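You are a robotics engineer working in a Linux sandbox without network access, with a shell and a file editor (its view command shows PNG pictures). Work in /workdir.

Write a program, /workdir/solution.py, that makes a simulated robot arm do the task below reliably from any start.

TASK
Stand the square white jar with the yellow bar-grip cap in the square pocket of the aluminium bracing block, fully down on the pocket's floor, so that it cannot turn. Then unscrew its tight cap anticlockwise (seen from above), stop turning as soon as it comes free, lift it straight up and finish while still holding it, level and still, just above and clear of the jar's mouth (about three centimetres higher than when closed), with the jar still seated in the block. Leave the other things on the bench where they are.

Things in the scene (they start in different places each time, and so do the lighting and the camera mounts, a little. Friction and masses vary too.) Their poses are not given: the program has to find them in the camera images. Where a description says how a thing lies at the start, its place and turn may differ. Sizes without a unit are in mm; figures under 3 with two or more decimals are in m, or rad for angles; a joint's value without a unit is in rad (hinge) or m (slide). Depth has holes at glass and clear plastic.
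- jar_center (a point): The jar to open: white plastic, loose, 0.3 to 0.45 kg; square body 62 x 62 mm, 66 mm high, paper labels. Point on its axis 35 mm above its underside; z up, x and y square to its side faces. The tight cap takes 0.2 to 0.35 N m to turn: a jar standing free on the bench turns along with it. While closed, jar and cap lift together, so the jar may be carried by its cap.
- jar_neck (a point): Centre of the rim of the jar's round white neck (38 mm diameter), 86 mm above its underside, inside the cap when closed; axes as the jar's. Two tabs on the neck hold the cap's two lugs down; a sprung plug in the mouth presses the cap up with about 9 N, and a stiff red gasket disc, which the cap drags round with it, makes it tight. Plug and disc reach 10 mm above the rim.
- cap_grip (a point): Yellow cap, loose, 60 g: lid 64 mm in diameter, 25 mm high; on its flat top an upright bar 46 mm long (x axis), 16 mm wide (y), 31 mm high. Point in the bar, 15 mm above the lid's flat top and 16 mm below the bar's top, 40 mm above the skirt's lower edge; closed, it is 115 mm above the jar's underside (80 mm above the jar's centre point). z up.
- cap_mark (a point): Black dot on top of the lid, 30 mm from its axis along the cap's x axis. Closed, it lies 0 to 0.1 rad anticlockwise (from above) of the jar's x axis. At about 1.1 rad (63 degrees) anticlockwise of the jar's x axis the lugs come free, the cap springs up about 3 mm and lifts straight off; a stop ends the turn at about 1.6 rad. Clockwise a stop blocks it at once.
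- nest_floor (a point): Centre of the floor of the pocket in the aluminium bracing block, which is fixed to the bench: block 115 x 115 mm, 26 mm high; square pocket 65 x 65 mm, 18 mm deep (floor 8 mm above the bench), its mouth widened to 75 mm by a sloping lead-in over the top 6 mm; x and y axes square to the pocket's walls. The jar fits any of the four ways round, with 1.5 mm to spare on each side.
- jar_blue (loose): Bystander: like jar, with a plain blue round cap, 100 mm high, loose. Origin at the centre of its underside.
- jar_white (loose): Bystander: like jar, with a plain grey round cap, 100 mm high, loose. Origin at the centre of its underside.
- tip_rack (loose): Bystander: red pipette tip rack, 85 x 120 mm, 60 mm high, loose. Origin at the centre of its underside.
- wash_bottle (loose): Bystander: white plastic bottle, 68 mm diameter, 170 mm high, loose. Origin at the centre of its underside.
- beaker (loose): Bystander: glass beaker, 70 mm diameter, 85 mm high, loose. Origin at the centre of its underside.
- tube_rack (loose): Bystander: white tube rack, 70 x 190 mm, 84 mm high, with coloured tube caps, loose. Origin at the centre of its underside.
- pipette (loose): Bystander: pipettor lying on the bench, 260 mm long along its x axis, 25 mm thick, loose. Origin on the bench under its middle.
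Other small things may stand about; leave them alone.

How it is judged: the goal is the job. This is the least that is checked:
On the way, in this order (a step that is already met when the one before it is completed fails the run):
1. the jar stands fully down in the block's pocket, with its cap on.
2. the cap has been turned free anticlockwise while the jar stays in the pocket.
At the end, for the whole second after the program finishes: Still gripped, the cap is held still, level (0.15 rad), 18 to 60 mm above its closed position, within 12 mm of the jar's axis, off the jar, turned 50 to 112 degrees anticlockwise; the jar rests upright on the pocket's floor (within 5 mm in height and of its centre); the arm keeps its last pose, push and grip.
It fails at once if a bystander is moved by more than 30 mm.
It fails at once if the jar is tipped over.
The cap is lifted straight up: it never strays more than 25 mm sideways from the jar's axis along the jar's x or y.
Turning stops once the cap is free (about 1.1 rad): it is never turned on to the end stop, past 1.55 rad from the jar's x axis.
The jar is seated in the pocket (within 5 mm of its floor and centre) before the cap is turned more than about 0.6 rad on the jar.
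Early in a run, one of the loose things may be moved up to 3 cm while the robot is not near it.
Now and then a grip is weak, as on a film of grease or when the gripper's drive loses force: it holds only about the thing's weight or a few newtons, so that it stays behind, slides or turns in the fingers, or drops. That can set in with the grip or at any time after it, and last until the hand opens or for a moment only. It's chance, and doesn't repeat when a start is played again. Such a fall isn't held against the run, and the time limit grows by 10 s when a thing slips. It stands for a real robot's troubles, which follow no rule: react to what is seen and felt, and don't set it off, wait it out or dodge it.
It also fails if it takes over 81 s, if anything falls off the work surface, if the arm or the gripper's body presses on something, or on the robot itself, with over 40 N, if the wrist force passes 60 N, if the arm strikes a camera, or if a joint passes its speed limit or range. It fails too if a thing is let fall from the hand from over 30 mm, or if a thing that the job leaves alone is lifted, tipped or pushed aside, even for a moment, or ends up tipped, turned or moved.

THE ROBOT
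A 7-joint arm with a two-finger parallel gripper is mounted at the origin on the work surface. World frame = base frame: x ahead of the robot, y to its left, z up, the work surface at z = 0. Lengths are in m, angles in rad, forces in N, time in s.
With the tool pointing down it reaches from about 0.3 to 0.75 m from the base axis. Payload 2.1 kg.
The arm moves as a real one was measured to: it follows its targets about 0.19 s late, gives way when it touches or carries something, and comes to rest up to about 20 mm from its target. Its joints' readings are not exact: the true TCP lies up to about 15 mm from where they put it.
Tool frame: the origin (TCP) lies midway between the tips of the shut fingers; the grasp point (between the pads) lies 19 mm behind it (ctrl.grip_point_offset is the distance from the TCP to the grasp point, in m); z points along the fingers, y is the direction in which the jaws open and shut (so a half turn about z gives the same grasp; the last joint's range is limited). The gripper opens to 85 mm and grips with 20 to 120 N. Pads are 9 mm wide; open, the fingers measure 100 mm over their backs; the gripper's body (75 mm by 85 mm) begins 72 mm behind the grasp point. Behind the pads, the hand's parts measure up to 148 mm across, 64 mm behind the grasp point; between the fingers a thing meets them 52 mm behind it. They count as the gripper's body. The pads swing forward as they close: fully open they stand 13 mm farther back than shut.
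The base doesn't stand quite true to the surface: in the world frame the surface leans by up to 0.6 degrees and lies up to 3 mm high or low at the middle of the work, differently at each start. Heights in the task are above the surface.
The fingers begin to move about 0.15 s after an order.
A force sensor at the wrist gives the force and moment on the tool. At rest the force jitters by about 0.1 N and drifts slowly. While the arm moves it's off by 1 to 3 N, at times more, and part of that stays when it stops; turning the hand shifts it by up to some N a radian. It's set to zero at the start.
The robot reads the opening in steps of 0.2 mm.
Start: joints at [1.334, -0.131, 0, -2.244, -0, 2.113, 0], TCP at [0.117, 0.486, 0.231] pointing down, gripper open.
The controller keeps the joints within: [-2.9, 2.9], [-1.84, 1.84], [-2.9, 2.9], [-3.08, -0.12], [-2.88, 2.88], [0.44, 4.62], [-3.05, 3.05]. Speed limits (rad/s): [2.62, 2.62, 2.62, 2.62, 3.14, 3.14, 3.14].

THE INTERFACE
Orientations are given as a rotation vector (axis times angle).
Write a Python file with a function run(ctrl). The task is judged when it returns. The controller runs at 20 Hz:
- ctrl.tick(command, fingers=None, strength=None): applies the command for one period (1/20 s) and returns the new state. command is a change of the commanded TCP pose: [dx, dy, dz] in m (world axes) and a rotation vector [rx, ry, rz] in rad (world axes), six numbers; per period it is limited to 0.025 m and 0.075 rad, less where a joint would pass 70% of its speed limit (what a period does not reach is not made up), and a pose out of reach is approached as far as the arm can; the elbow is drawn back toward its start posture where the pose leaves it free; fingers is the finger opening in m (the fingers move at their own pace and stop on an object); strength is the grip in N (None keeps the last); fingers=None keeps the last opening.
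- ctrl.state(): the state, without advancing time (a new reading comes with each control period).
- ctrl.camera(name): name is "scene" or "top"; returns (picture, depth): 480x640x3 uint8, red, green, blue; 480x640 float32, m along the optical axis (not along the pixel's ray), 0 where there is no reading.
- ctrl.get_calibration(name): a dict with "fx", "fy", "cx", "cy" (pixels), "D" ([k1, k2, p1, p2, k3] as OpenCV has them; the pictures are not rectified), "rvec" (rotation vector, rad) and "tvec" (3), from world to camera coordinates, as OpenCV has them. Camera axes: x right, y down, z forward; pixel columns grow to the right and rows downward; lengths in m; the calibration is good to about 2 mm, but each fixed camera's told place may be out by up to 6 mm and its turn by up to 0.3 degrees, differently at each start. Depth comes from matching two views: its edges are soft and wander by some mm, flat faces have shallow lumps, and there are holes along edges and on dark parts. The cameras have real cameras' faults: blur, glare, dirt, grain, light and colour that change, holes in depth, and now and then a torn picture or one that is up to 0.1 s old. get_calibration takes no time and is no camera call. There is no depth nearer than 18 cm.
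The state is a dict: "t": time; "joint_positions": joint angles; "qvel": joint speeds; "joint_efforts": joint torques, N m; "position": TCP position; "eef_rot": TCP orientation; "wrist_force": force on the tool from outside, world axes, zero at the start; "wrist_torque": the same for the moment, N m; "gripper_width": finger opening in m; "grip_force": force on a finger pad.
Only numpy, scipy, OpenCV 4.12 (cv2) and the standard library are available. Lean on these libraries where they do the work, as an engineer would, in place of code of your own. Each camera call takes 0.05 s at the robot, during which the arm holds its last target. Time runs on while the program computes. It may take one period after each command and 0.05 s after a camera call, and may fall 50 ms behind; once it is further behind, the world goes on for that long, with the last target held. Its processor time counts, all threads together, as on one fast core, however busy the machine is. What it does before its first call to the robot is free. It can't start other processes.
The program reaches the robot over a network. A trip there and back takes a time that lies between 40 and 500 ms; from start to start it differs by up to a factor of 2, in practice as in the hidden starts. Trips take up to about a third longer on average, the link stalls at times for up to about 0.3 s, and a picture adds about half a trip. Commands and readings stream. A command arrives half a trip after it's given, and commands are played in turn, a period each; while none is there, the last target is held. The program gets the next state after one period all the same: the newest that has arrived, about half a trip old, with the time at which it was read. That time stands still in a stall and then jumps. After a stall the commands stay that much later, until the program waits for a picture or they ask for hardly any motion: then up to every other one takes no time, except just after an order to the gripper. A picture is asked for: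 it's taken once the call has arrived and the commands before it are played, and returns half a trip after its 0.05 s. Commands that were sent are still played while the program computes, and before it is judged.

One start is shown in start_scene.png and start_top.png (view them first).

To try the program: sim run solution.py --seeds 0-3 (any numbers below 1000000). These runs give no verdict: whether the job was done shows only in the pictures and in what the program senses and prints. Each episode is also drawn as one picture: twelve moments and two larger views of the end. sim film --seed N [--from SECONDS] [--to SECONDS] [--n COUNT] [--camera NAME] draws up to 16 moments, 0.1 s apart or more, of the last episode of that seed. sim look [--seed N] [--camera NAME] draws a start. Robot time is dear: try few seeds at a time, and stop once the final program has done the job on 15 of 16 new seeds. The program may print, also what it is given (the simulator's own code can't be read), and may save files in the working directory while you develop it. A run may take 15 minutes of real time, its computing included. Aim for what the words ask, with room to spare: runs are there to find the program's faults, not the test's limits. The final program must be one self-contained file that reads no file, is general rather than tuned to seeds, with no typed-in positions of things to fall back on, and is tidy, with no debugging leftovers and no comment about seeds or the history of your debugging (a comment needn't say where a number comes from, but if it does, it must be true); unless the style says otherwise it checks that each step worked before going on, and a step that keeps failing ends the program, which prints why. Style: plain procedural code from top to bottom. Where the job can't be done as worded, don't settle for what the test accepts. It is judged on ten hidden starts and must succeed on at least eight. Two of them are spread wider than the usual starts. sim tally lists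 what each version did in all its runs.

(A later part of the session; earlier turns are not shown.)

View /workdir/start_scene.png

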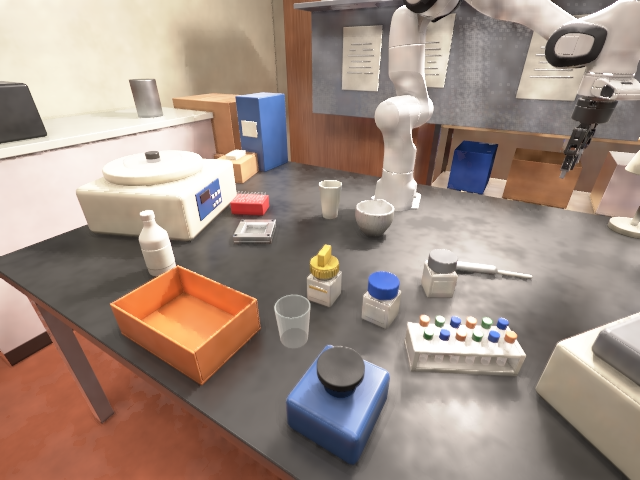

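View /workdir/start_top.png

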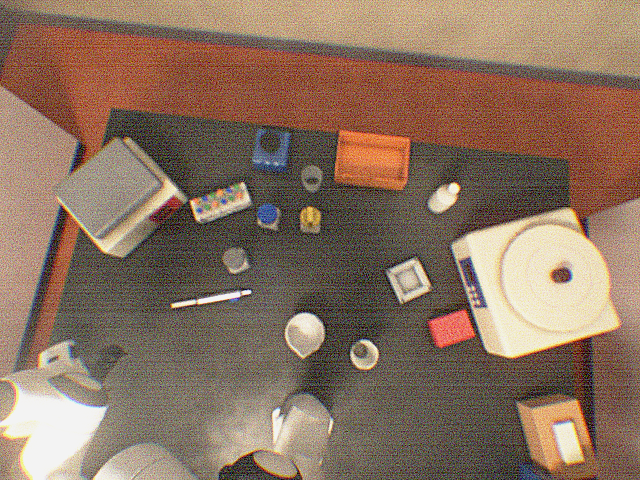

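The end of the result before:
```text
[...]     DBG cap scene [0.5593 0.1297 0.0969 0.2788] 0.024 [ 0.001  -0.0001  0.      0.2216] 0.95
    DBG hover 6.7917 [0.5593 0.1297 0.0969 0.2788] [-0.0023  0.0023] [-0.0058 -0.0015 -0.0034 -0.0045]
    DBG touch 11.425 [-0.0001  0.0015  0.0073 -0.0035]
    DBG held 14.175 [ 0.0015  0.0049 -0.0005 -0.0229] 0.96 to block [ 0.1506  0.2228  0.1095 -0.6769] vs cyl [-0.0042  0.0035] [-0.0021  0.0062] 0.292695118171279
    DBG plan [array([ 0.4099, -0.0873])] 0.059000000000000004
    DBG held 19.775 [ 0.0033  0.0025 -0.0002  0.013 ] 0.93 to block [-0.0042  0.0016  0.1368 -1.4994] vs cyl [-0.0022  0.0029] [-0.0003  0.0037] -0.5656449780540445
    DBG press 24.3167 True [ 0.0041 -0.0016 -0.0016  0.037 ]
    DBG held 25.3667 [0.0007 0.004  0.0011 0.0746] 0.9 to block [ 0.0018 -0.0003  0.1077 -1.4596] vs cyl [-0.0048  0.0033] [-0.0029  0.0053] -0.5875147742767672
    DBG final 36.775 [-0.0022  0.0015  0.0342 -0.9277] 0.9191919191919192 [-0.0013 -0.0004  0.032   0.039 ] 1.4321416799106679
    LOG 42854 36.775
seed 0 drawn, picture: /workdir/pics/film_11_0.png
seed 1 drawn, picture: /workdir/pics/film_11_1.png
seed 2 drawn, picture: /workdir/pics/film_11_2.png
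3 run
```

```bash
cd /workdir; cat > tr.py <<'E'
import sys,pickle,numpy as np
from scipy.spatial.transform import Rotation as R
np.set_printoptions(suppress=True,linewidth=220)
d=pickle.load(open(f'data/r_{sys.argv[1]}.pkl','rb'));a,b,k=float(sys.argv[2]),float(sys.argv[3]),int(sys.argv[4])
p=d['S'][0][1]['position'].copy()
for i,(c,kw,s) in enumerate(d['L']):
    p+=c[:3]
    if a<=s['t']<=b and i%k==0:
        M=R.from_rotvec(s['eef_rot']).as_matrix()
        print('%.2f'%s['t'],(p*1e3).round(1),(s['position']*1e3).round(1),'%.3f'%np.arctan2(M[1,0],M[0,0]),M[:2,2].round(3),s['wrist_force'].round(1),s['wrist_torque'].round(2),'%.1f %.0f'%(s['gripper_width']*1e3,s['grip_force']))
E
python3 tr.py 32676 9.5 14 4; python3 tr.py 32676 22 40 4; echo; python3 tr.py 21019 25 42 4
```

View /workdir/pics/film_11_1.png

```text
9.53 [542.5 281.3 111.8] [539.7 283.5 119.2] 0.847 [-0.003  0.007] [ 1.  -0.4 -0.3] [-0.02 -0.04 -0.01] 44.0 0
9.69 [542.5 281.  109. ] [539.6 283.  117. ] 0.849 [-0.003  0.005] [ 0.9 -0.3  0.1] [-0.04 -0.03 -0.  ] 44.0 0
9.91 [542.5 280.9 106.2] [539.5 282.5 114. ] 0.851 [-0.002  0.004] [ 0.6 -0.3 -0. ] [-0.01 -0.04 -0.01] 44.0 0
10.13 [542.5 280.9 103.4] [539.5 282.2 110.9] 0.853 [-0.001  0.003] [ 1.  -0.2 -0.2] [-0.   -0.04 -0.02] 44.0 0
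10.33 [542.5 280.8 100.6] [539.7 282.1 109.2] 0.854 [-0.001  0.002] [-0.1 -0.8  3.2] [-0.22  0.21 -0.02] 44.0 2
10.53 [542.5 280.8  98.9] [539.7 282.  109.1] 0.856 [-0.001  0.002] [-0.4 -0.8  3.8] [-0.21  0.29 -0.03] 44.0 2
10.72 [542.5 280.8 106.8] [539.7 282.  108.7] 0.856 [0.    0.002] [-1. -1.  6.] [-0.27  0.45 -0.02] 44.0 3
10.93 [542.5 280.8 114.7] [539.7 282.  108.7] 0.857 [0.    0.002] [-1.4 -1.1  6.7] [-0.31  0.56 -0.03] 44.0 3
11.13 [542.5 280.8 115.1] [539.8 282.  108.8] 0.858 [0.001 0.002] [-0.8 -1.2  4.3] [-0.26  0.43 -0.03] 44.0 2
11.30 [542.5 280.8 115.1] [539.9 282.1 109.3] 0.859 [0.001 0.003] [-0.2 -0.7  1. ] [-0.11  0.19 -0.01] 44.0 0
11.53 [542.5 280.8 115.1] [541.9 280.6 110.8] 0.860 [0.006 0.001] [ 1.2 -1.   0.7] [-0.16 -0.2  -0.01] 29.4 0
11.73 [542.5 280.8 115.1] [542.1 281.  111.8] 0.861 [0.007 0.002] [ 1.3 -0.8 -1.2] [-0.3  -0.19 -0.02] 12.7 98
11.92 [542.5 280.8 115.1] [542.1 281.  111.8] 0.861 [0.007 0.002] [ 1.1 -0.7 -0.8] [-0.26 -0.15 -0.01] 12.7 98
12.13 [542.2 281.  116.6] [542.1 281.  111.7] 0.861 [0.007 0.002] [ 0.9 -0.7 -0.7] [-0.27 -0.16 -0.  ] 12.7 98
12.31 [541.7 281.2 122.4] [542.1 281.  111.7] 0.861 [0.007 0.002] [ 0.8 -0.7 -0.4] [-0.27 -0.16 -0.02] 12.7 99
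12.53 [541.3 281.4 129.9] [542.1 281.  111.7] 0.862 [0.007 0.003] [ 0.9 -0.8 -0.7] [-0.29 -0.14 -0.02] 12.7 99
12.71 [540.8 281.6 135.7] [542.  281.1 111.7] 0.862 [0.007 0.003] [ 1.1 -0.9 -1.3] [-0.36 -0.2  -0.01] 12.7 98
12.93 [540.4 281.7 137.1] [541.8 282.  112.3] 0.863 [0.007 0.004] [ 0.8 -0.5 -4.4] [-0.04 -0.05 -0.  ] 12.7 98
13.12 [540.  281.6 137.1] [541.9 283.8 115.1] 0.864 [0.01  0.007] [ 0.7 -0.2 -3.9] [-0.03 -0.04  0.  ] 12.7 98
13.97 [539.8 281.3 139.9] [540.8 283.8 120.2] 0.856 [0.009 0.007] [ 0.5 -0.4 -4.1] [-0.04 -0.03 -0.  ] 12.7 98
22.15 [ 472.9 -104.8  153. ] [ 462.5 -105.2  145.7] -0.618 [-0.    -0.004] [ 0.9 -2.3 -4.1] [-0.05 -0.12 -0.02] 12.7 98
22.31 [ 473.4 -104.6  153. ] [ 462.5 -105.2  145.7] -0.618 [-0.    -0.004] [ 1.1 -2.4 -4.1] [-0.07 -0.11 -0.02] 12.7 98
22.55 [ 473.9 -104.6  153. ] [ 462.6 -105.   145.7] -0.619 [-0.    -0.004] [ 1.  -2.4 -4.3] [-0.04 -0.11 -0.03] 12.7 98
22.74 [ 474.4 -104.7  153. ] [ 462.7 -104.8  145.7] -0.619 [ 0.    -0.003] [ 1.1 -2.5 -3.8] [-0.07 -0.11 -0.02] 12.7 98
22.93 [ 474.9 -104.8  152.3] [ 462.8 -104.4  145.8] -0.619 [ 0.    -0.003] [ 1.1 -2.1 -4.1] [-0.06 -0.11 -0.04] 12.7 98
23.15 [ 475.4 -104.9  149.5] [ 462.9 -104.2  145.8] -0.620 [ 0.001 -0.003] [ 1.2 -2.4 -4.1] [-0.07 -0.12 -0.01] 12.7 98
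23.32 [ 475.9 -105.1  146.7] [ 463.  -104.1  145.6] -0.620 [ 0.001 -0.003] [ 1.  -2.4 -4.1] [-0.06 -0.11 -0.02] 12.7 98
23.52 [ 476.3 -105.3  143.9] [ 463.2 -104.1  145.2] -0.621 [ 0.001 -0.002] [ 1.1 -2.3 -4. ] [-0.06 -0.1  -0.03] 12.7 98
23.75 [ 476.7 -105.5  141.1] [ 464.  -104.2  142.9] -0.621 [ 0.001 -0.002] [ 0.7 -2.4 -4. ] [-0.08 -0.11 -0.01] 12.7 98
23.95 [ 476.9 -105.7  138.3] [ 464.6 -104.3  139.8] -0.621 [ 0.001 -0.002] [ 1.5 -2.6 -4.3] [-0.06 -0.11 -0.04] 12.7 98
24.06 [ 477.1 -105.8  135.5] [ 464.9 -104.5  138.2] -0.620 [ 0.001 -0.002] [ 1.  -2.5 -4.6] [-0.05 -0.12 -0.03] 12.7 98
24.32 [ 477.1 -106.   132.7] [ 465.6 -104.8  134.6] -0.617 [ 0.    -0.001] [ 1.2 -2.7 -3.6] [-0.08 -0.11 -0.02] 12.7 98
24.56 [ 477.1 -106.   129.9] [ 466.1 -105.1  131.6] -0.614 [-0.    -0.001] [ 1.  -2.4 -3.9] [-0.06 -0.11 -0.02] 12.7 98
24.74 [ 476.9 -106.   127.1] [ 466.5 -105.3  129.7] -0.613 [-0.001 -0.001] [ 0.6 -2.7 -4. ] [-0.07 -0.1  -0.02] 12.7 98
24.95 [ 476.8 -106.   124.3] [ 467.  -105.5  127.1] -0.610 [-0.001 -0.   ] [ 1.1 -2.5 -4.2] [-0.06 -0.11 -0.03] 12.7 98
25.14 [ 476.8 -106.   121.5] [ 467.5 -105.7  124.5] -0.609 [-0.001  0.   ] [ 1.  -2.8 -4.1] [-0.09 -0.1  -0.02] 12.7 98
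25.34 [ 476.8 -106.   118.7] [ 467.9 -106.   121.9] -0.607 [-0.001  0.   ] [ 0.7 -2.5 -4.1] [-0.11 -0.09 -0.03] 12.7 98
25.56 [ 476.8 -106.   115.9] [ 468.3 -106.3  119.2] -0.607 [-0.002  0.   ] [ 1.  -2.5 -4.2] [-0.12 -0.08 -0.03] 12.7 98
25.73 [ 476.8 -106.   113.1] [ 468.7 -106.5  116.9] -0.607 [-0.002  0.   ] [ 0.6 -2.6 -3.6] [-0.13 -0.06 -0.03] 12.7 98
25.95 [ 476.8 -106.   110.3] [ 468.9 -106.9  116.5] -0.607 [-0.001  0.   ] [-0.1 -2.5 -1.1] [-0.09  0.26 -0.04] 12.7 98
26.12 [ 476.7 -106.   107.5] [ 468.9 -107.   116.4] -0.607 [-0.001  0.   ] [-0.7 -2.6  0.5] [-0.04  0.46 -0.03] 12.7 99
26.35 [ 476.5 -106.   105. ] [ 468.9 -107.1  116.4] -0.607 [-0.001  0.   ] [-1.6 -2.4  2.6] [ 0.01  0.72 -0.04] 12.7 99
26.53 [ 476.2 -106.   104. ] [ 468.9 -107.1  116.3] -0.607 [-0.001  0.   ] [-2.5 -2.3  5.1] [ 0.05  1.02 -0.03] 12.7 99
26.75 [ 476.2 -106.   112.9] [ 469.  -107.2  116.3] -0.607 [-0.  0.] [-3.5 -2.2  7.5] [ 0.11  1.29 -0.01] 12.7 99
26.92 [ 476.2 -106.   121.9] [ 469.  -107.2  116. ] -0.607 [0. 0.] [-3.7 -2.1  8.3] [ 0.13  1.36 -0.01] 12.7 100
27.85 [ 475.5 -106.   122.3] [ 469.3 -107.3  116.5] -0.607 [ 0.004 -0.001] [-2.9 -2.1  1.9] [ 0.1   1.24 -0.04] 12.7 99
28.08 [ 474.7 -106.   122.3] [ 469.3 -107.3  116.5] -0.607 [ 0.004 -0.001] [-2.6 -2.1  1.9] [ 0.1   1.21 -0.03] 12.7 99
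28.30 [ 473.9 -106.   122.3] [ 469.3 -107.4  116.5] -0.563 [ 0.004 -0.   ] [-1.5 -1.9 -1.1] [ 0.02  0.74 -0.09] 12.7 98
28.42 [ 473.4 -106.   122.3] [ 469.2 -107.5  116.5] -0.522 [ 0.004 -0.   ] [-1.9 -2.3 -0.4] [-0.05  0.78 -0.18] 12.7 98
28.67 [ 473.  -106.   122.3] [ 469.1 -108.4  116.5] -0.433 [0.004 0.   ] [-3.4 -2.1  3.2] [ 0.03  1.56 -0.33] 12.7 98
28.89 [ 472.1 -106.   122.3] [ 468.7 -108.7  116.6] -0.390 [0.004 0.001] [-3.7 -1.9  3.2] [ 0.07  1.64 -0.39] 12.7 98
29.08 [ 471.  -106.   122.3] [ 468.7 -108.8  116.5] -0.342 [0.004 0.001] [-3.7 -1.8  3.3] [ 0.05  1.62 -0.39] 12.7 98
29.29 [ 469.9 -106.   122.3] [ 468.5 -108.9  116.5] -0.263 [0.004 0.001] [-3.5 -2.2  2.9] [ 0.    1.53 -0.4 ] 12.7 98
29.48 [ 468.9 -106.   122.3] [ 468.3 -109.   116.5] -0.187 [0.004 0.001] [-2.5 -1.6  2.3] [-0.08  1.33 -0.4 ] 12.7 98
29.65 [ 468.  -106.   122.3] [ 468.1 -109.1  116.5] -0.121 [0.004 0.002] [-2.  -1.7  1.2] [-0.14  1.14 -0.4 ] 12.7 98
29.89 [ 467.3 -106.   122.3] [ 467.8 -109.3  116.4] -0.024 [0.004 0.002] [-1.1 -1.7  1. ] [-0.21  0.87 -0.4 ] 12.7 98
30.08 [ 466.7 -106.   122.3] [ 467.6 -109.4  116.4] 0.053 [0.004 0.002] [-0.6 -2.1  0.8] [-0.29  0.65 -0.42] 12.7 98
30.15 [ 466.3 -106.   122.3] [ 467.5 -109.5  116.3] 0.080 [0.004 0.002] [-0.9 -2.2  1. ] [-0.32  0.6  -0.4 ] 12.7 98
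30.48 [ 466.1 -106.   122.3] [ 467.3 -109.7  116.3] 0.210 [0.004 0.002] [-0.  -2.2 -0.1] [-0.41  0.35 -0.42] 12.7 97
30.69 [ 465.9 -106.1  122.3] [ 467.2 -109.9  116.3] 0.277 [0.004 0.003] [ 0.2 -2.1  0.1] [-0.44  0.25 -0.4 ] 12.7 97
30.88 [ 465.9 -106.2  122.3] [ 467.1 -109.9  116.3] 0.311 [0.004 0.003] [ 0.6 -2.1 -0. ] [-0.49  0.17 -0.4 ] 12.7 97
31.08 [ 465.8 -106.3  122.3] [ 467.1 -110.   116.4] 0.342 [0.004 0.003] [ 0.8 -2.2 -0.4] [-0.48  0.1  -0.41] 12.7 97
31.28 [ 465.8 -106.4  122.3] [ 467.1 -110.1  116.4] 0.372 [0.004 0.003] [ 0.9 -1.6 -0.6] [-0.46  0.08 -0.41] 12.7 97
31.50 [ 465.8 -106.5  122.3] [ 467.1 -110.2  116.5] 0.405 [0.004 0.003] [ 0.7 -1.8 -0.3] [-0.47  0.06 -0.41] 12.7 97
31.68 [ 465.8 -106.5  122.3] [ 467.1 -110.2  116.6] 0.431 [0.004 0.003] [ 0.8 -1.7 -0.1] [-0.44  0.08 -0.41] 12.7 97
31.82 [ 465.8 -106.6  122.3] [ 467.1 -110.3  116.7] 0.452 [0.005 0.003] [ 1.  -1.6  0.2] [-0.42  0.14 -0.42] 12.7 97
32.09 [ 465.8 -106.7  122.3] [ 467.1 -110.5  117.1] 0.494 [0.005 0.003] [ 0.2 -1.5  0.5] [-0.38  0.25 -0.37] 12.7 98
32.26 [ 465.7 -106.7  122.3] [ 467.1 -110.6  118.4] 0.521 [0.008 0.003] [-0.6 -1.3  2. ] [-0.34  0.59 -0.29] 12.7 98
32.49 [ 465.5 -106.7  122.3] [ 466.7 -110.5  118.8] 0.556 [0.008 0.003] [ 1.3 -1.3  0.6] [-0.44 -0.   -0.34] 12.7 98
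32.67 [ 465.5 -106.8  122.3] [ 466.7 -110.6  118.8] 0.583 [0.009 0.003] [ 1.6 -2.1  0.4] [-0.47 -0.11 -0.34] 12.7 98
32.90 [ 465.5 -106.9  122.3] [ 466.7 -110.6  118.8] 0.617 [0.009 0.003] [ 1.9 -1.9  0.3] [-0.5  -0.24 -0.34] 12.7 98
33.08 [ 465.5 -107.   122.3] [ 466.7 -110.7  118.8] 0.645 [0.009 0.003] [ 2.2 -1.7  0.3] [-0.52 -0.33 -0.35] 12.7 98
33.30 [ 465.5 -107.   122.3] [ 466.7 -110.8  118.8] 0.677 [0.009 0.003] [ 2.6 -1.6 -0.1] [-0.53 -0.37 -0.36] 12.7 98
33.45 [ 465.5 -107.   122.3] [ 466.7 -110.8  118.8] 0.699 [0.009 0.003] [ 2.3 -1.4  0. ] [-0.52 -0.4  -0.35] 12.7 98
33.67 [ 465.5 -107.   122.3] [ 466.7 -110.9  118.8] 0.733 [0.009 0.003] [ 2.6 -1.7  0.1] [-0.54 -0.4  -0.35] 12.7 98
33.89 [ 465.5 -107.   122.3] [ 466.7 -110.9  118.8] 0.748 [0.009 0.003] [ 2.5 -1.7 -0. ] [-0.51 -0.41 -0.35] 12.7 98
34.06 [ 465.5 -107.   122.3] [ 466.7 -110.9  118.8] 0.750 [0.009 0.003] [ 2.6 -1.6 -0.1] [-0.49 -0.41 -0.34] 12.7 98
34.27 [ 464.9 -106.8  122.7] [ 466.7 -110.9  118.8] 0.750 [0.009 0.004] [ 2.5 -1.5 -0.1] [-0.47 -0.41 -0.35] 12.7 98
34.50 [ 464.9 -106.8  124.5] [ 466.7 -110.9  118.8] 0.750 [0.009 0.004] [ 2.4 -1.5 -0. ] [-0.46 -0.41 -0.37] 12.7 98
34.70 [ 464.9 -106.8  127.4] [ 466.7 -110.9  118.8] 0.751 [0.009 0.004] [ 2.5 -1.6 -0.1] [-0.5  -0.42 -0.34] 12.7 98
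34.88 [ 464.9 -106.8  131.3] [ 466.7 -110.9  118.9] 0.753 [0.009 0.004] [ 2.2 -1.5 -0.6] [-0.54 -0.35 -0.33] 12.7 98
35.08 [ 464.9 -106.8  135.9] [ 466.8 -110.9  119. ] 0.755 [0.009 0.004] [ 1.8 -1.9 -1.9] [-0.52 -0.23 -0.34] 12.7 98
35.29 [ 464.9 -106.8  140.8] [ 466.9 -110.9  119.2] 0.757 [0.01  0.003] [ 0.9 -1.7 -3.5] [-0.53 -0.06 -0.31] 12.7 97
35.49 [ 464.9 -106.8  145.6] [ 467.  -110.9  120. ] 0.759 [0.011 0.003] [ 0.5 -2.  -3.8] [-0.51  0.15 -0.27] 12.7 97
35.69 [ 464.8 -106.9  149.9] [ 466.7 -110.   125.1] 0.769 [0.013 0.003] [ 0.9 -0.7 -0.9] [-0.15  0.07 -0.01] 12.7 98
35.89 [ 464.8 -107.1  153.4] [ 466.9 -108.4  133.8] 0.774 [0.019 0.002] [ 0.3 -1.4 -0.2] [-0.39  0.16 -0.01] 12.7 98
36.09 [ 464.8 -107.6  155.8] [ 466.  -108.1  138.9] 0.775 [0.019 0.003] [ 0.8 -0.2 -0.4] [-0.04  0.01 -0.02] 12.7 98
36.29 [ 465.  -108.2  156.8] [ 466.3 -107.2  142.4] 0.777 [0.018 0.003] [ 0.9 -0.2 -0.7] [-0.03 -0.   -0.01] 12.7 98
36.49 [ 465.  -108.9  156.9] [ 466.5 -107.1  145.1] 0.777 [0.015 0.004] [ 0.7 -0.4 -0.6] [-0.04  0.   -0.  ] 12.7 98
36.70 [ 465.1 -109.5  156.9] [ 466.7 -107.3  146.8] 0.777 [0.012 0.004] [ 0.7 -0.3 -0.4] [-0.03 -0.01  0.  ] 12.7 98
36.87 [ 465.1 -110.2  156.9] [ 466.6 -107.7  147.4] 0.776 [0.01  0.005] [ 0.6 -0.4 -0.5] [-0.04 -0.03 -0.01] 12.7 98
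37.09 [ 465.1 -110.7  156.9] [ 466.3 -108.2  147.9] 0.775 [0.008 0.005] [ 0.9 -0.3 -0.4] [-0.05 -0.01 -0.01] 12.7 98
37.30 [ 465.2 -111.2  156.9] [ 466.  -108.6  148.3] 0.774 [0.007 0.006] [ 1.  -0.5 -0.5] [-0.05 -0.02 -0.01] 12.7 99
37.49 [ 465.3 -111.6  156.9] [ 465.9 -109.   148.6] 0.773 [0.006 0.006] [ 0.8 -0.7 -0.5] [-0.04 -0.02 -0.02] 12.7 99
37.70 [ 465.5 -111.9  156.9] [ 465.8 -109.3  148.9] 0.773 [0.005 0.006] [ 0.9 -0.6 -0.5] [-0.04 -0.03 -0.01] 12.7 99

25.08 [ 496.  -182.1  153.1] [ 486.4 -176.3  143.5] -2.056 [ 0.008 -0.001] [-1.   2.3 -3.9] [-0.06 -0.09 -0.04] 12.7 96
25.26 [ 496.4 -182.6  153.1] [ 486.4 -176.3  143.6] -2.056 [ 0.008 -0.001] [-1.1  2.1 -3.9] [-0.05 -0.09 -0.03] 12.7 96
25.47 [ 496.4 -182.8  153.1] [ 486.5 -176.3  143.6] -2.056 [ 0.008 -0.001] [-1.3  2.1 -4. ] [-0.04 -0.09 -0.03] 12.7 96
25.67 [ 496.4 -183.   153.1] [ 486.9 -176.7  143.6] -2.056 [ 0.008 -0.001] [-1.   2.2 -4. ] [-0.06 -0.1  -0.04] 12.7 96
25.88 [ 496.2 -183.1  153.1] [ 487.6 -177.3  143.5] -2.056 [ 0.009 -0.002] [-1.   2.2 -4.1] [-0.06 -0.09 -0.05] 12.7 96
26.07 [ 495.9 -183.1  150.3] [ 488.  -177.6  143.3] -2.056 [ 0.008 -0.002] [-0.8  2.1 -3.9] [-0.05 -0.1  -0.04] 12.7 96
26.28 [ 495.6 -183.1  147.5] [ 488.2 -177.9  143.2] -2.055 [ 0.008 -0.002] [-1.1  2.2 -4. ] [-0.06 -0.1  -0.05] 12.7 96
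26.48 [ 495.2 -183.1  144.7] [ 488.1 -178.   142.7] -2.055 [ 0.007 -0.002] [-1.   2.4 -4.1] [-0.05 -0.1  -0.03] 12.7 96
26.68 [ 494.9 -183.1  141.9] [ 487.3 -177.9  140.5] -2.055 [ 0.003 -0.001] [-1.2  1.9 -3.8] [-0.07 -0.11 -0.03] 12.7 96
26.80 [ 494.7 -183.1  139.1] [ 486.7 -177.7  138.9] -2.056 [ 0. -0.] [-1.4  1.8 -3.7] [-0.06 -0.12 -0.05] 12.7 96
27.07 [ 494.7 -183.1  136.3] [ 485.4 -177.5  135.4] -2.056 [-0.006  0.002] [-1.   2.4 -4. ] [-0.08 -0.14 -0.04] 12.7 96
27.27 [ 494.9 -183.2  133.5] [ 484.5 -177.3  133.1] -2.056 [-0.01   0.003] [-0.8  2.1 -4. ] [-0.07 -0.16 -0.02] 12.7 96
27.48 [ 495.3 -183.3  130.7] [ 484.3 -177.3  132. ] -2.056 [-0.012  0.004] [-1.3  2.5 -2.1] [ 0.07  0.   -0.02] 12.7 96
27.69 [ 495.6 -183.4  127.9] [ 484.6 -177.5  131.8] -2.056 [-0.011  0.003] [-1.4  2.2 -0.8] [ 0.05  0.08 -0.05] 12.7 96
27.88 [ 495.6 -183.4  125.1] [ 485.4 -177.9  131.4] -2.056 [-0.008  0.003] [-1.6  2.2 -0.3] [ 0.07  0.12 -0.03] 12.7 96
28.07 [ 495.6 -183.4  122.4] [ 486.9 -178.7  130.5] -2.056 [-0.004  0.001] [-1.2  1.9  0.8] [ 0.05  0.11 -0.02] 12.7 97
28.27 [ 495.6 -183.4  119.9] [ 488.6 -179.6  129.5] -2.056 [ 0.001 -0.001] [-1.2  1.6  1.8] [ 0.    0.1  -0.04] 12.7 97
28.48 [ 495.6 -183.4  117.8] [ 489.4 -180.4  128.7] -2.057 [ 0.003 -0.002] [-1.1  1.5  3.1] [ 0.01  0.13 -0.06] 12.7 97
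28.68 [ 495.6 -183.4  116. ] [ 490.4 -181.2  127.9] -2.058 [ 0.006 -0.003] [-0.7  1.7  2.4] [-0.02 -0.05 -0.08] 12.7 96
28.88 [ 495.6 -183.4  114.2] [ 492.5 -182.4  126.3] -2.058 [ 0.012 -0.006] [-0.1  0.7  4. ] [-0.23 -0.23 -0.07] 12.7 97
29.07 [ 495.6 -183.4  112.6] [ 493.6 -183.   125.4] -2.058 [ 0.015 -0.007] [-0.   1.1  4.9] [-0.18 -0.15 -0.06] 12.7 97
29.28 [ 495.6 -183.4  111.3] [ 493.8 -183.1  125.3] -2.058 [ 0.016 -0.007] [-0.2  1.1  5.4] [-0.16 -0.08 -0.08] 12.7 97
29.48 [ 495.6 -183.4  110.3] [ 494.  -183.2  125.1] -2.058 [ 0.016 -0.007] [-0.6  1.1  6.5] [-0.11 -0.   -0.07] 12.7 97
29.63 [ 495.6 -183.4  109.5] [ 494.1 -183.3  125. ] -2.058 [ 0.017 -0.007] [-0.3  0.9  7.2] [-0.1   0.07 -0.07] 12.7 97
29.85 [ 495.6 -183.4  109. ] [ 494.4 -183.4  125. ] -2.041 [ 0.018 -0.008] [-0.5  1.1  8. ] [-0.    0.11 -0.16] 12.7 97
30.07 [ 495.6 -183.4  108.7] [ 494.5 -183.3  124.9] -2.014 [ 0.018 -0.008] [-0.8  1.1  8.6] [ 0.05  0.14 -0.18] 12.7 97
30.28 [ 495.6 -183.4  108.5] [ 494.5 -183.6  124.7] -2.013 [ 0.018 -0.008] [-0.8  1.5  8.9] [ 0.23  0.13 -0.17] 12.7 97
30.48 [ 495.6 -183.4  108.5] [ 494.6 -183.9  124.6] -2.031 [ 0.018 -0.008] [-0.3  1.5  9.4] [ 0.15  0.16 -0.  ] 12.7 98
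30.64 [ 495.6 -183.4  108.5] [ 494.4 -184.3  124.6] -2.054 [ 0.018 -0.008] [-1.   1.1  9.4] [0.05 0.29 0.  ] 12.7 98
30.89 [ 495.6 -183.4  108.6] [ 494.3 -184.5  124.5] -2.058 [ 0.018 -0.008] [-0.9  1.3  9.6] [0.06 0.26 0.02] 12.7 98
31.09 [ 495.5 -183.4  108.7] [ 494.8 -183.9  124.6] -2.039 [ 0.019 -0.008] [-0.4  1.1  8.8] [ 0.02  0.13 -0.05] 12.7 98
31.28 [ 495.5 -183.4  108.7] [ 495.1 -183.7  124.6] -2.015 [ 0.02  -0.008] [-0.7  1.   9.1] [ 0.09  0.15 -0.2 ] 12.7 97
31.48 [ 495.5 -183.4  108.8] [ 495.  -183.8  124.5] -2.013 [ 0.02  -0.008] [-0.8  1.4  9.1] [ 0.16  0.13 -0.19] 12.7 97
31.68 [ 495.5 -183.4  108.8] [ 494.8 -184.2  124.4] -2.025 [ 0.019 -0.008] [-0.8  1.3  9. ] [ 0.23  0.14 -0.04] 12.7 97
31.88 [ 495.5 -183.4  110.2] [ 494.7 -184.6  124.4] -2.053 [ 0.019 -0.008] [-1.1  0.7  8.9] [0.01 0.24 0.  ] 12.7 98
32.05 [ 495.5 -183.4  119.6] [ 494.2 -184.7  123.4] -2.059 [ 0.018 -0.008] [-1.2  3.5 -0.9] [ 0.7   0.01 -0.07] 12.7 96
32.28 [ 495.5 -183.4  129. ] [ 489.1 -181.2  113.7] -2.048 [ 0.    -0.003] [-5.7  2.8  9.6] [ 0.27  1.33 -0.06] 12.7 98
33.20 [ 495.1 -183.4  130.4] [ 489.9 -181.3  115.7] -2.034 [ 0.004 -0.004] [-2.7  2.  -2.2] [-0.01  0.4  -0.1 ] 12.7 96
33.39 [ 494.8 -183.4  130.4] [ 489.9 -181.2  115.7] -2.033 [ 0.004 -0.004] [-2.6  2.1 -2.5] [-0.    0.36 -0.09] 12.7 96
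33.60 [ 494.7 -183.4  130.4] [ 490.  -181.1  115.7] -2.020 [ 0.004 -0.004] [-3.8  2.5 -1.6] [ 0.12  0.7  -0.15] 12.7 96
33.81 [ 494.4 -183.4  130.4] [ 490.3 -180.5  116. ] -1.956 [ 0.004 -0.004] [-3.4  3.5 -1.6] [ 0.42  0.76 -0.19] 12.7 96
34.00 [ 493.9 -183.3  130.4] [ 490.3 -180.6  116.1] -1.887 [ 0.004 -0.004] [-4.   2.5 -1.2] [ 0.35  0.88 -0.4 ] 12.7 95
34.20 [ 493.4 -183.2  130.4] [ 490.2 -181.   116.1] -1.815 [ 0.005 -0.004] [-3.6  2.4 -2. ] [ 0.21  0.61 -0.41] 12.7 95
34.39 [ 493.1 -183.2  130.4] [ 490.1 -181.1  116.1] -1.742 [ 0.005 -0.003] [-3.3  2.2 -2.4] [ 0.18  0.49 -0.43] 12.7 95
34.61 [ 492.9 -183.2  130.4] [ 490.1 -181.1  116.1] -1.662 [ 0.005 -0.003] [-2.9  2.3 -2. ] [ 0.19  0.4  -0.45] 12.7 95
34.81 [ 492.7 -183.2  130.4] [ 490.1 -181.1  116.1] -1.583 [ 0.005 -0.003] [-2.7  2.3 -2.6] [ 0.21  0.38 -0.44] 12.7 95
35.01 [ 492.6 -183.2  130.4] [ 490.2 -181.1  116.1] -1.503 [ 0.005 -0.003] [-3.1  1.6 -2.4] [ 0.22  0.35 -0.44] 12.7 95
35.19 [ 492.5 -183.2  130.4] [ 490.2 -181.   116.1] -1.430 [ 0.005 -0.003] [-2.7  2.  -2.9] [ 0.24  0.32 -0.43] 12.7 95
35.40 [ 492.4 -183.2  130.4] [ 490.2 -181.   116.1] -1.352 [ 0.005 -0.003] [-2.5  2.5 -2.9] [ 0.22  0.27 -0.43] 12.7 95
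35.59 [ 492.3 -183.2  130.4] [ 490.2 -180.9  116.2] -1.276 [ 0.005 -0.003] [-2.8  2.1 -2.9] [ 0.23  0.28 -0.46] 12.7 95
35.79 [ 492.2 -183.2  130.4] [ 490.3 -180.9  116.2] -1.198 [ 0.005 -0.002] [-2.8  2.  -2.4] [ 0.29  0.34 -0.45] 12.7 95
36.00 [ 492.1 -183.2  130.4] [ 490.3 -180.9  116.3] -1.149 [ 0.005 -0.002] [-3.3  2.  -2.4] [ 0.29  0.42 -0.45] 12.7 95
36.15 [ 492.  -183.1  130.4] [ 490.4 -180.9  116.4] -1.125 [ 0.006 -0.003] [-3.5  2.3 -2.7] [ 0.29  0.51 -0.44] 12.7 95
36.40 [ 491.7 -183.1  130.4] [ 490.5 -180.8  116.6] -1.086 [ 0.006 -0.003] [-3.9  2.1 -2.1] [ 0.29  0.66 -0.42] 12.7 95
36.58 [ 491.3 -183.   130.4] [ 490.5 -180.9  116.7] -1.059 [ 0.006 -0.003] [-4.2  2.4 -2.1] [ 0.37  0.69 -0.43] 12.7 95
36.80 [ 491.  -182.9  130.4] [ 490.6 -180.9  116.9] -1.026 [ 0.006 -0.003] [-4.5  2.6 -2.1] [ 0.39  0.75 -0.41] 12.7 95
36.97 [ 490.5 -182.8  130.4] [ 490.7 -180.9  117.1] -1.001 [ 0.007 -0.003] [-4.5  2.9 -1.2] [ 0.46  0.83 -0.42] 12.7 96
37.21 [ 490.  -182.6  130.4] [ 490.9 -180.9  118.6] -0.962 [ 0.008 -0.004] [-5.   2.6  0.9] [ 0.54  1.14 -0.26] 12.7 96
37.41 [ 489.5 -182.3  130.4] [ 491.1 -180.9  119.8] -0.931 [ 0.01  -0.004] [-3.8  3.  -0.4] [ 0.52  0.67 -0.33] 12.7 96
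37.59 [ 489.1 -182.1  130.4] [ 491.1 -180.9  119.8] -0.904 [ 0.01  -0.004] [-3.8  3.1 -0.5] [ 0.56  0.65 -0.36] 12.7 96
37.79 [ 488.8 -181.9  130.4] [ 491.1 -180.9  119.8] -0.874 [ 0.01  -0.004] [-3.8  2.6 -0.9] [ 0.56  0.65 -0.35] 12.7 96
38.01 [ 488.5 -181.6  130.4] [ 491.1 -180.9  119.8] -0.841 [ 0.01  -0.004] [-3.6  2.4 -1.2] [ 0.53  0.55 -0.36] 12.7 96
38.21 [ 488.2 -181.4  130.4] [ 491.  -180.9  119.8] -0.811 [ 0.01  -0.004] [-3.1  2.3 -1.3] [ 0.49  0.48 -0.35] 12.7 96
38.41 [ 488.  -181.2  130.4] [ 490.9 -180.8  119.8] -0.781 [ 0.01  -0.004] [-2.8  2.2 -1.3] [ 0.46  0.39 -0.34] 12.7 96
38.60 [ 487.9 -181.2  130.4] [ 490.9 -180.8  119.8] -0.753 [ 0.01  -0.004] [-2.8  2.1 -1.6] [ 0.41  0.36 -0.35] 12.7 96
38.80 [ 487.9 -181.2  130.4] [ 490.8 -180.8  119.8] -0.723 [ 0.01  -0.004] [-2.4  1.7 -1.2] [ 0.34  0.31 -0.34] 12.7 96
38.99 [ 487.9 -181.2  130.4] [ 490.7 -180.8  119.8] -0.698 [ 0.01  -0.004] [-2.6  1.6 -1.5] [ 0.33  0.28 -0.35] 12.7 96
39.19 [ 487.9 -181.2  130.4] [ 490.7 -180.8  119.8] -0.691 [ 0.01  -0.004] [-2.6  1.8 -1.5] [ 0.34  0.3  -0.33] 12.7 96
39.39 [ 487.9 -181.2  130.4] [ 490.7 -180.8  119.8] -0.691 [ 0.01  -0.004] [-2.6  1.8 -1.5] [ 0.33  0.28 -0.35] 12.7 96
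39.61 [ 487.4 -180.9  130.9] [ 490.7 -180.8  119.8] -0.690 [ 0.01  -0.004] [-2.6  1.7 -1.6] [ 0.32  0.3  -0.34] 12.7 96
39.79 [ 487.4 -180.9  133.1] [ 490.7 -180.8  119.8] -0.690 [ 0.01  -0.004] [-2.4  1.9 -1.6] [ 0.34  0.28 -0.33] 12.7 96
40.01 [ 487.4 -180.9  136.6] [ 490.6 -180.7  119.8] -0.690 [ 0.01  -0.004] [-2.6  1.5 -2. ] [ 0.24  0.22 -0.35] 12.7 96
40.20 [ 487.4 -180.9  141.1] [ 490.7 -180.7  119.8] -0.688 [ 0.01  -0.004] [-2.5  1.6 -2.4] [ 0.23  0.21 -0.34] 12.7 96
40.41 [ 487.4 -180.9  146. ] [ 490.7 -180.8  120.1] -0.686 [ 0.01  -0.004] [-2.9  1.4 -3. ] [ 0.23  0.35 -0.32] 12.7 96
40.58 [ 487.4 -180.9  150.6] [ 490.9 -180.8  121.3] -0.681 [ 0.011 -0.005] [-2.2  1.9 -1.7] [ 0.38  0.2  -0.03] 12.7 97
40.79 [ 487.2 -180.9  154.5] [ 491.9 -181.   129.2] -0.670 [ 0.019 -0.007] [-1.3  1.2 -2.5] [-0.03 -0.11 -0.01] 12.7 97
40.98 [ 487.  -180.9  157. ] [ 490.7 -180.6  133. ] -0.668 [ 0.018 -0.007] [-2.7  1.3 -0.3] [ 0.19  0.27 -0.01] 12.7 98
41.21 [ 487.1 -181.   157.8] [ 490.5 -180.5  140.2] -0.666 [ 0.021 -0.008] [-1.7  0.3 -0.4] [ 0.03 -0.04 -0.02] 12.7 98
41.40 [ 487.1 -181.   157.8] [ 490.6 -180.5  145. ] -0.666 [ 0.02  -0.008] [-2.2  0.7 -0. ] [ 0.02 -0.02 -0.02] 12.7 98
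41.60 [ 487.2 -181.1  157.8] [ 490.4 -180.4  147.4] -0.666 [ 0.017 -0.007] [-1.7  0.8 -0.3] [ 0.02 -0.03 -0.03] 12.7 98
41.81 [ 487.3 -181.1  157.8] [ 490.2 -180.3  148.5] -0.666 [ 0.014 -0.005] [-2.   0.8 -0.2] [ 0.02 -0.03 -0.03] 12.7 98
42.00 [ 487.4 -181.2  157.8] [ 489.7 -180.2  149. ] -0.666 [ 0.011 -0.004] [-1.8  0.8 -0.2] [ 0.02 -0.04 -0.01] 12.7 98
```

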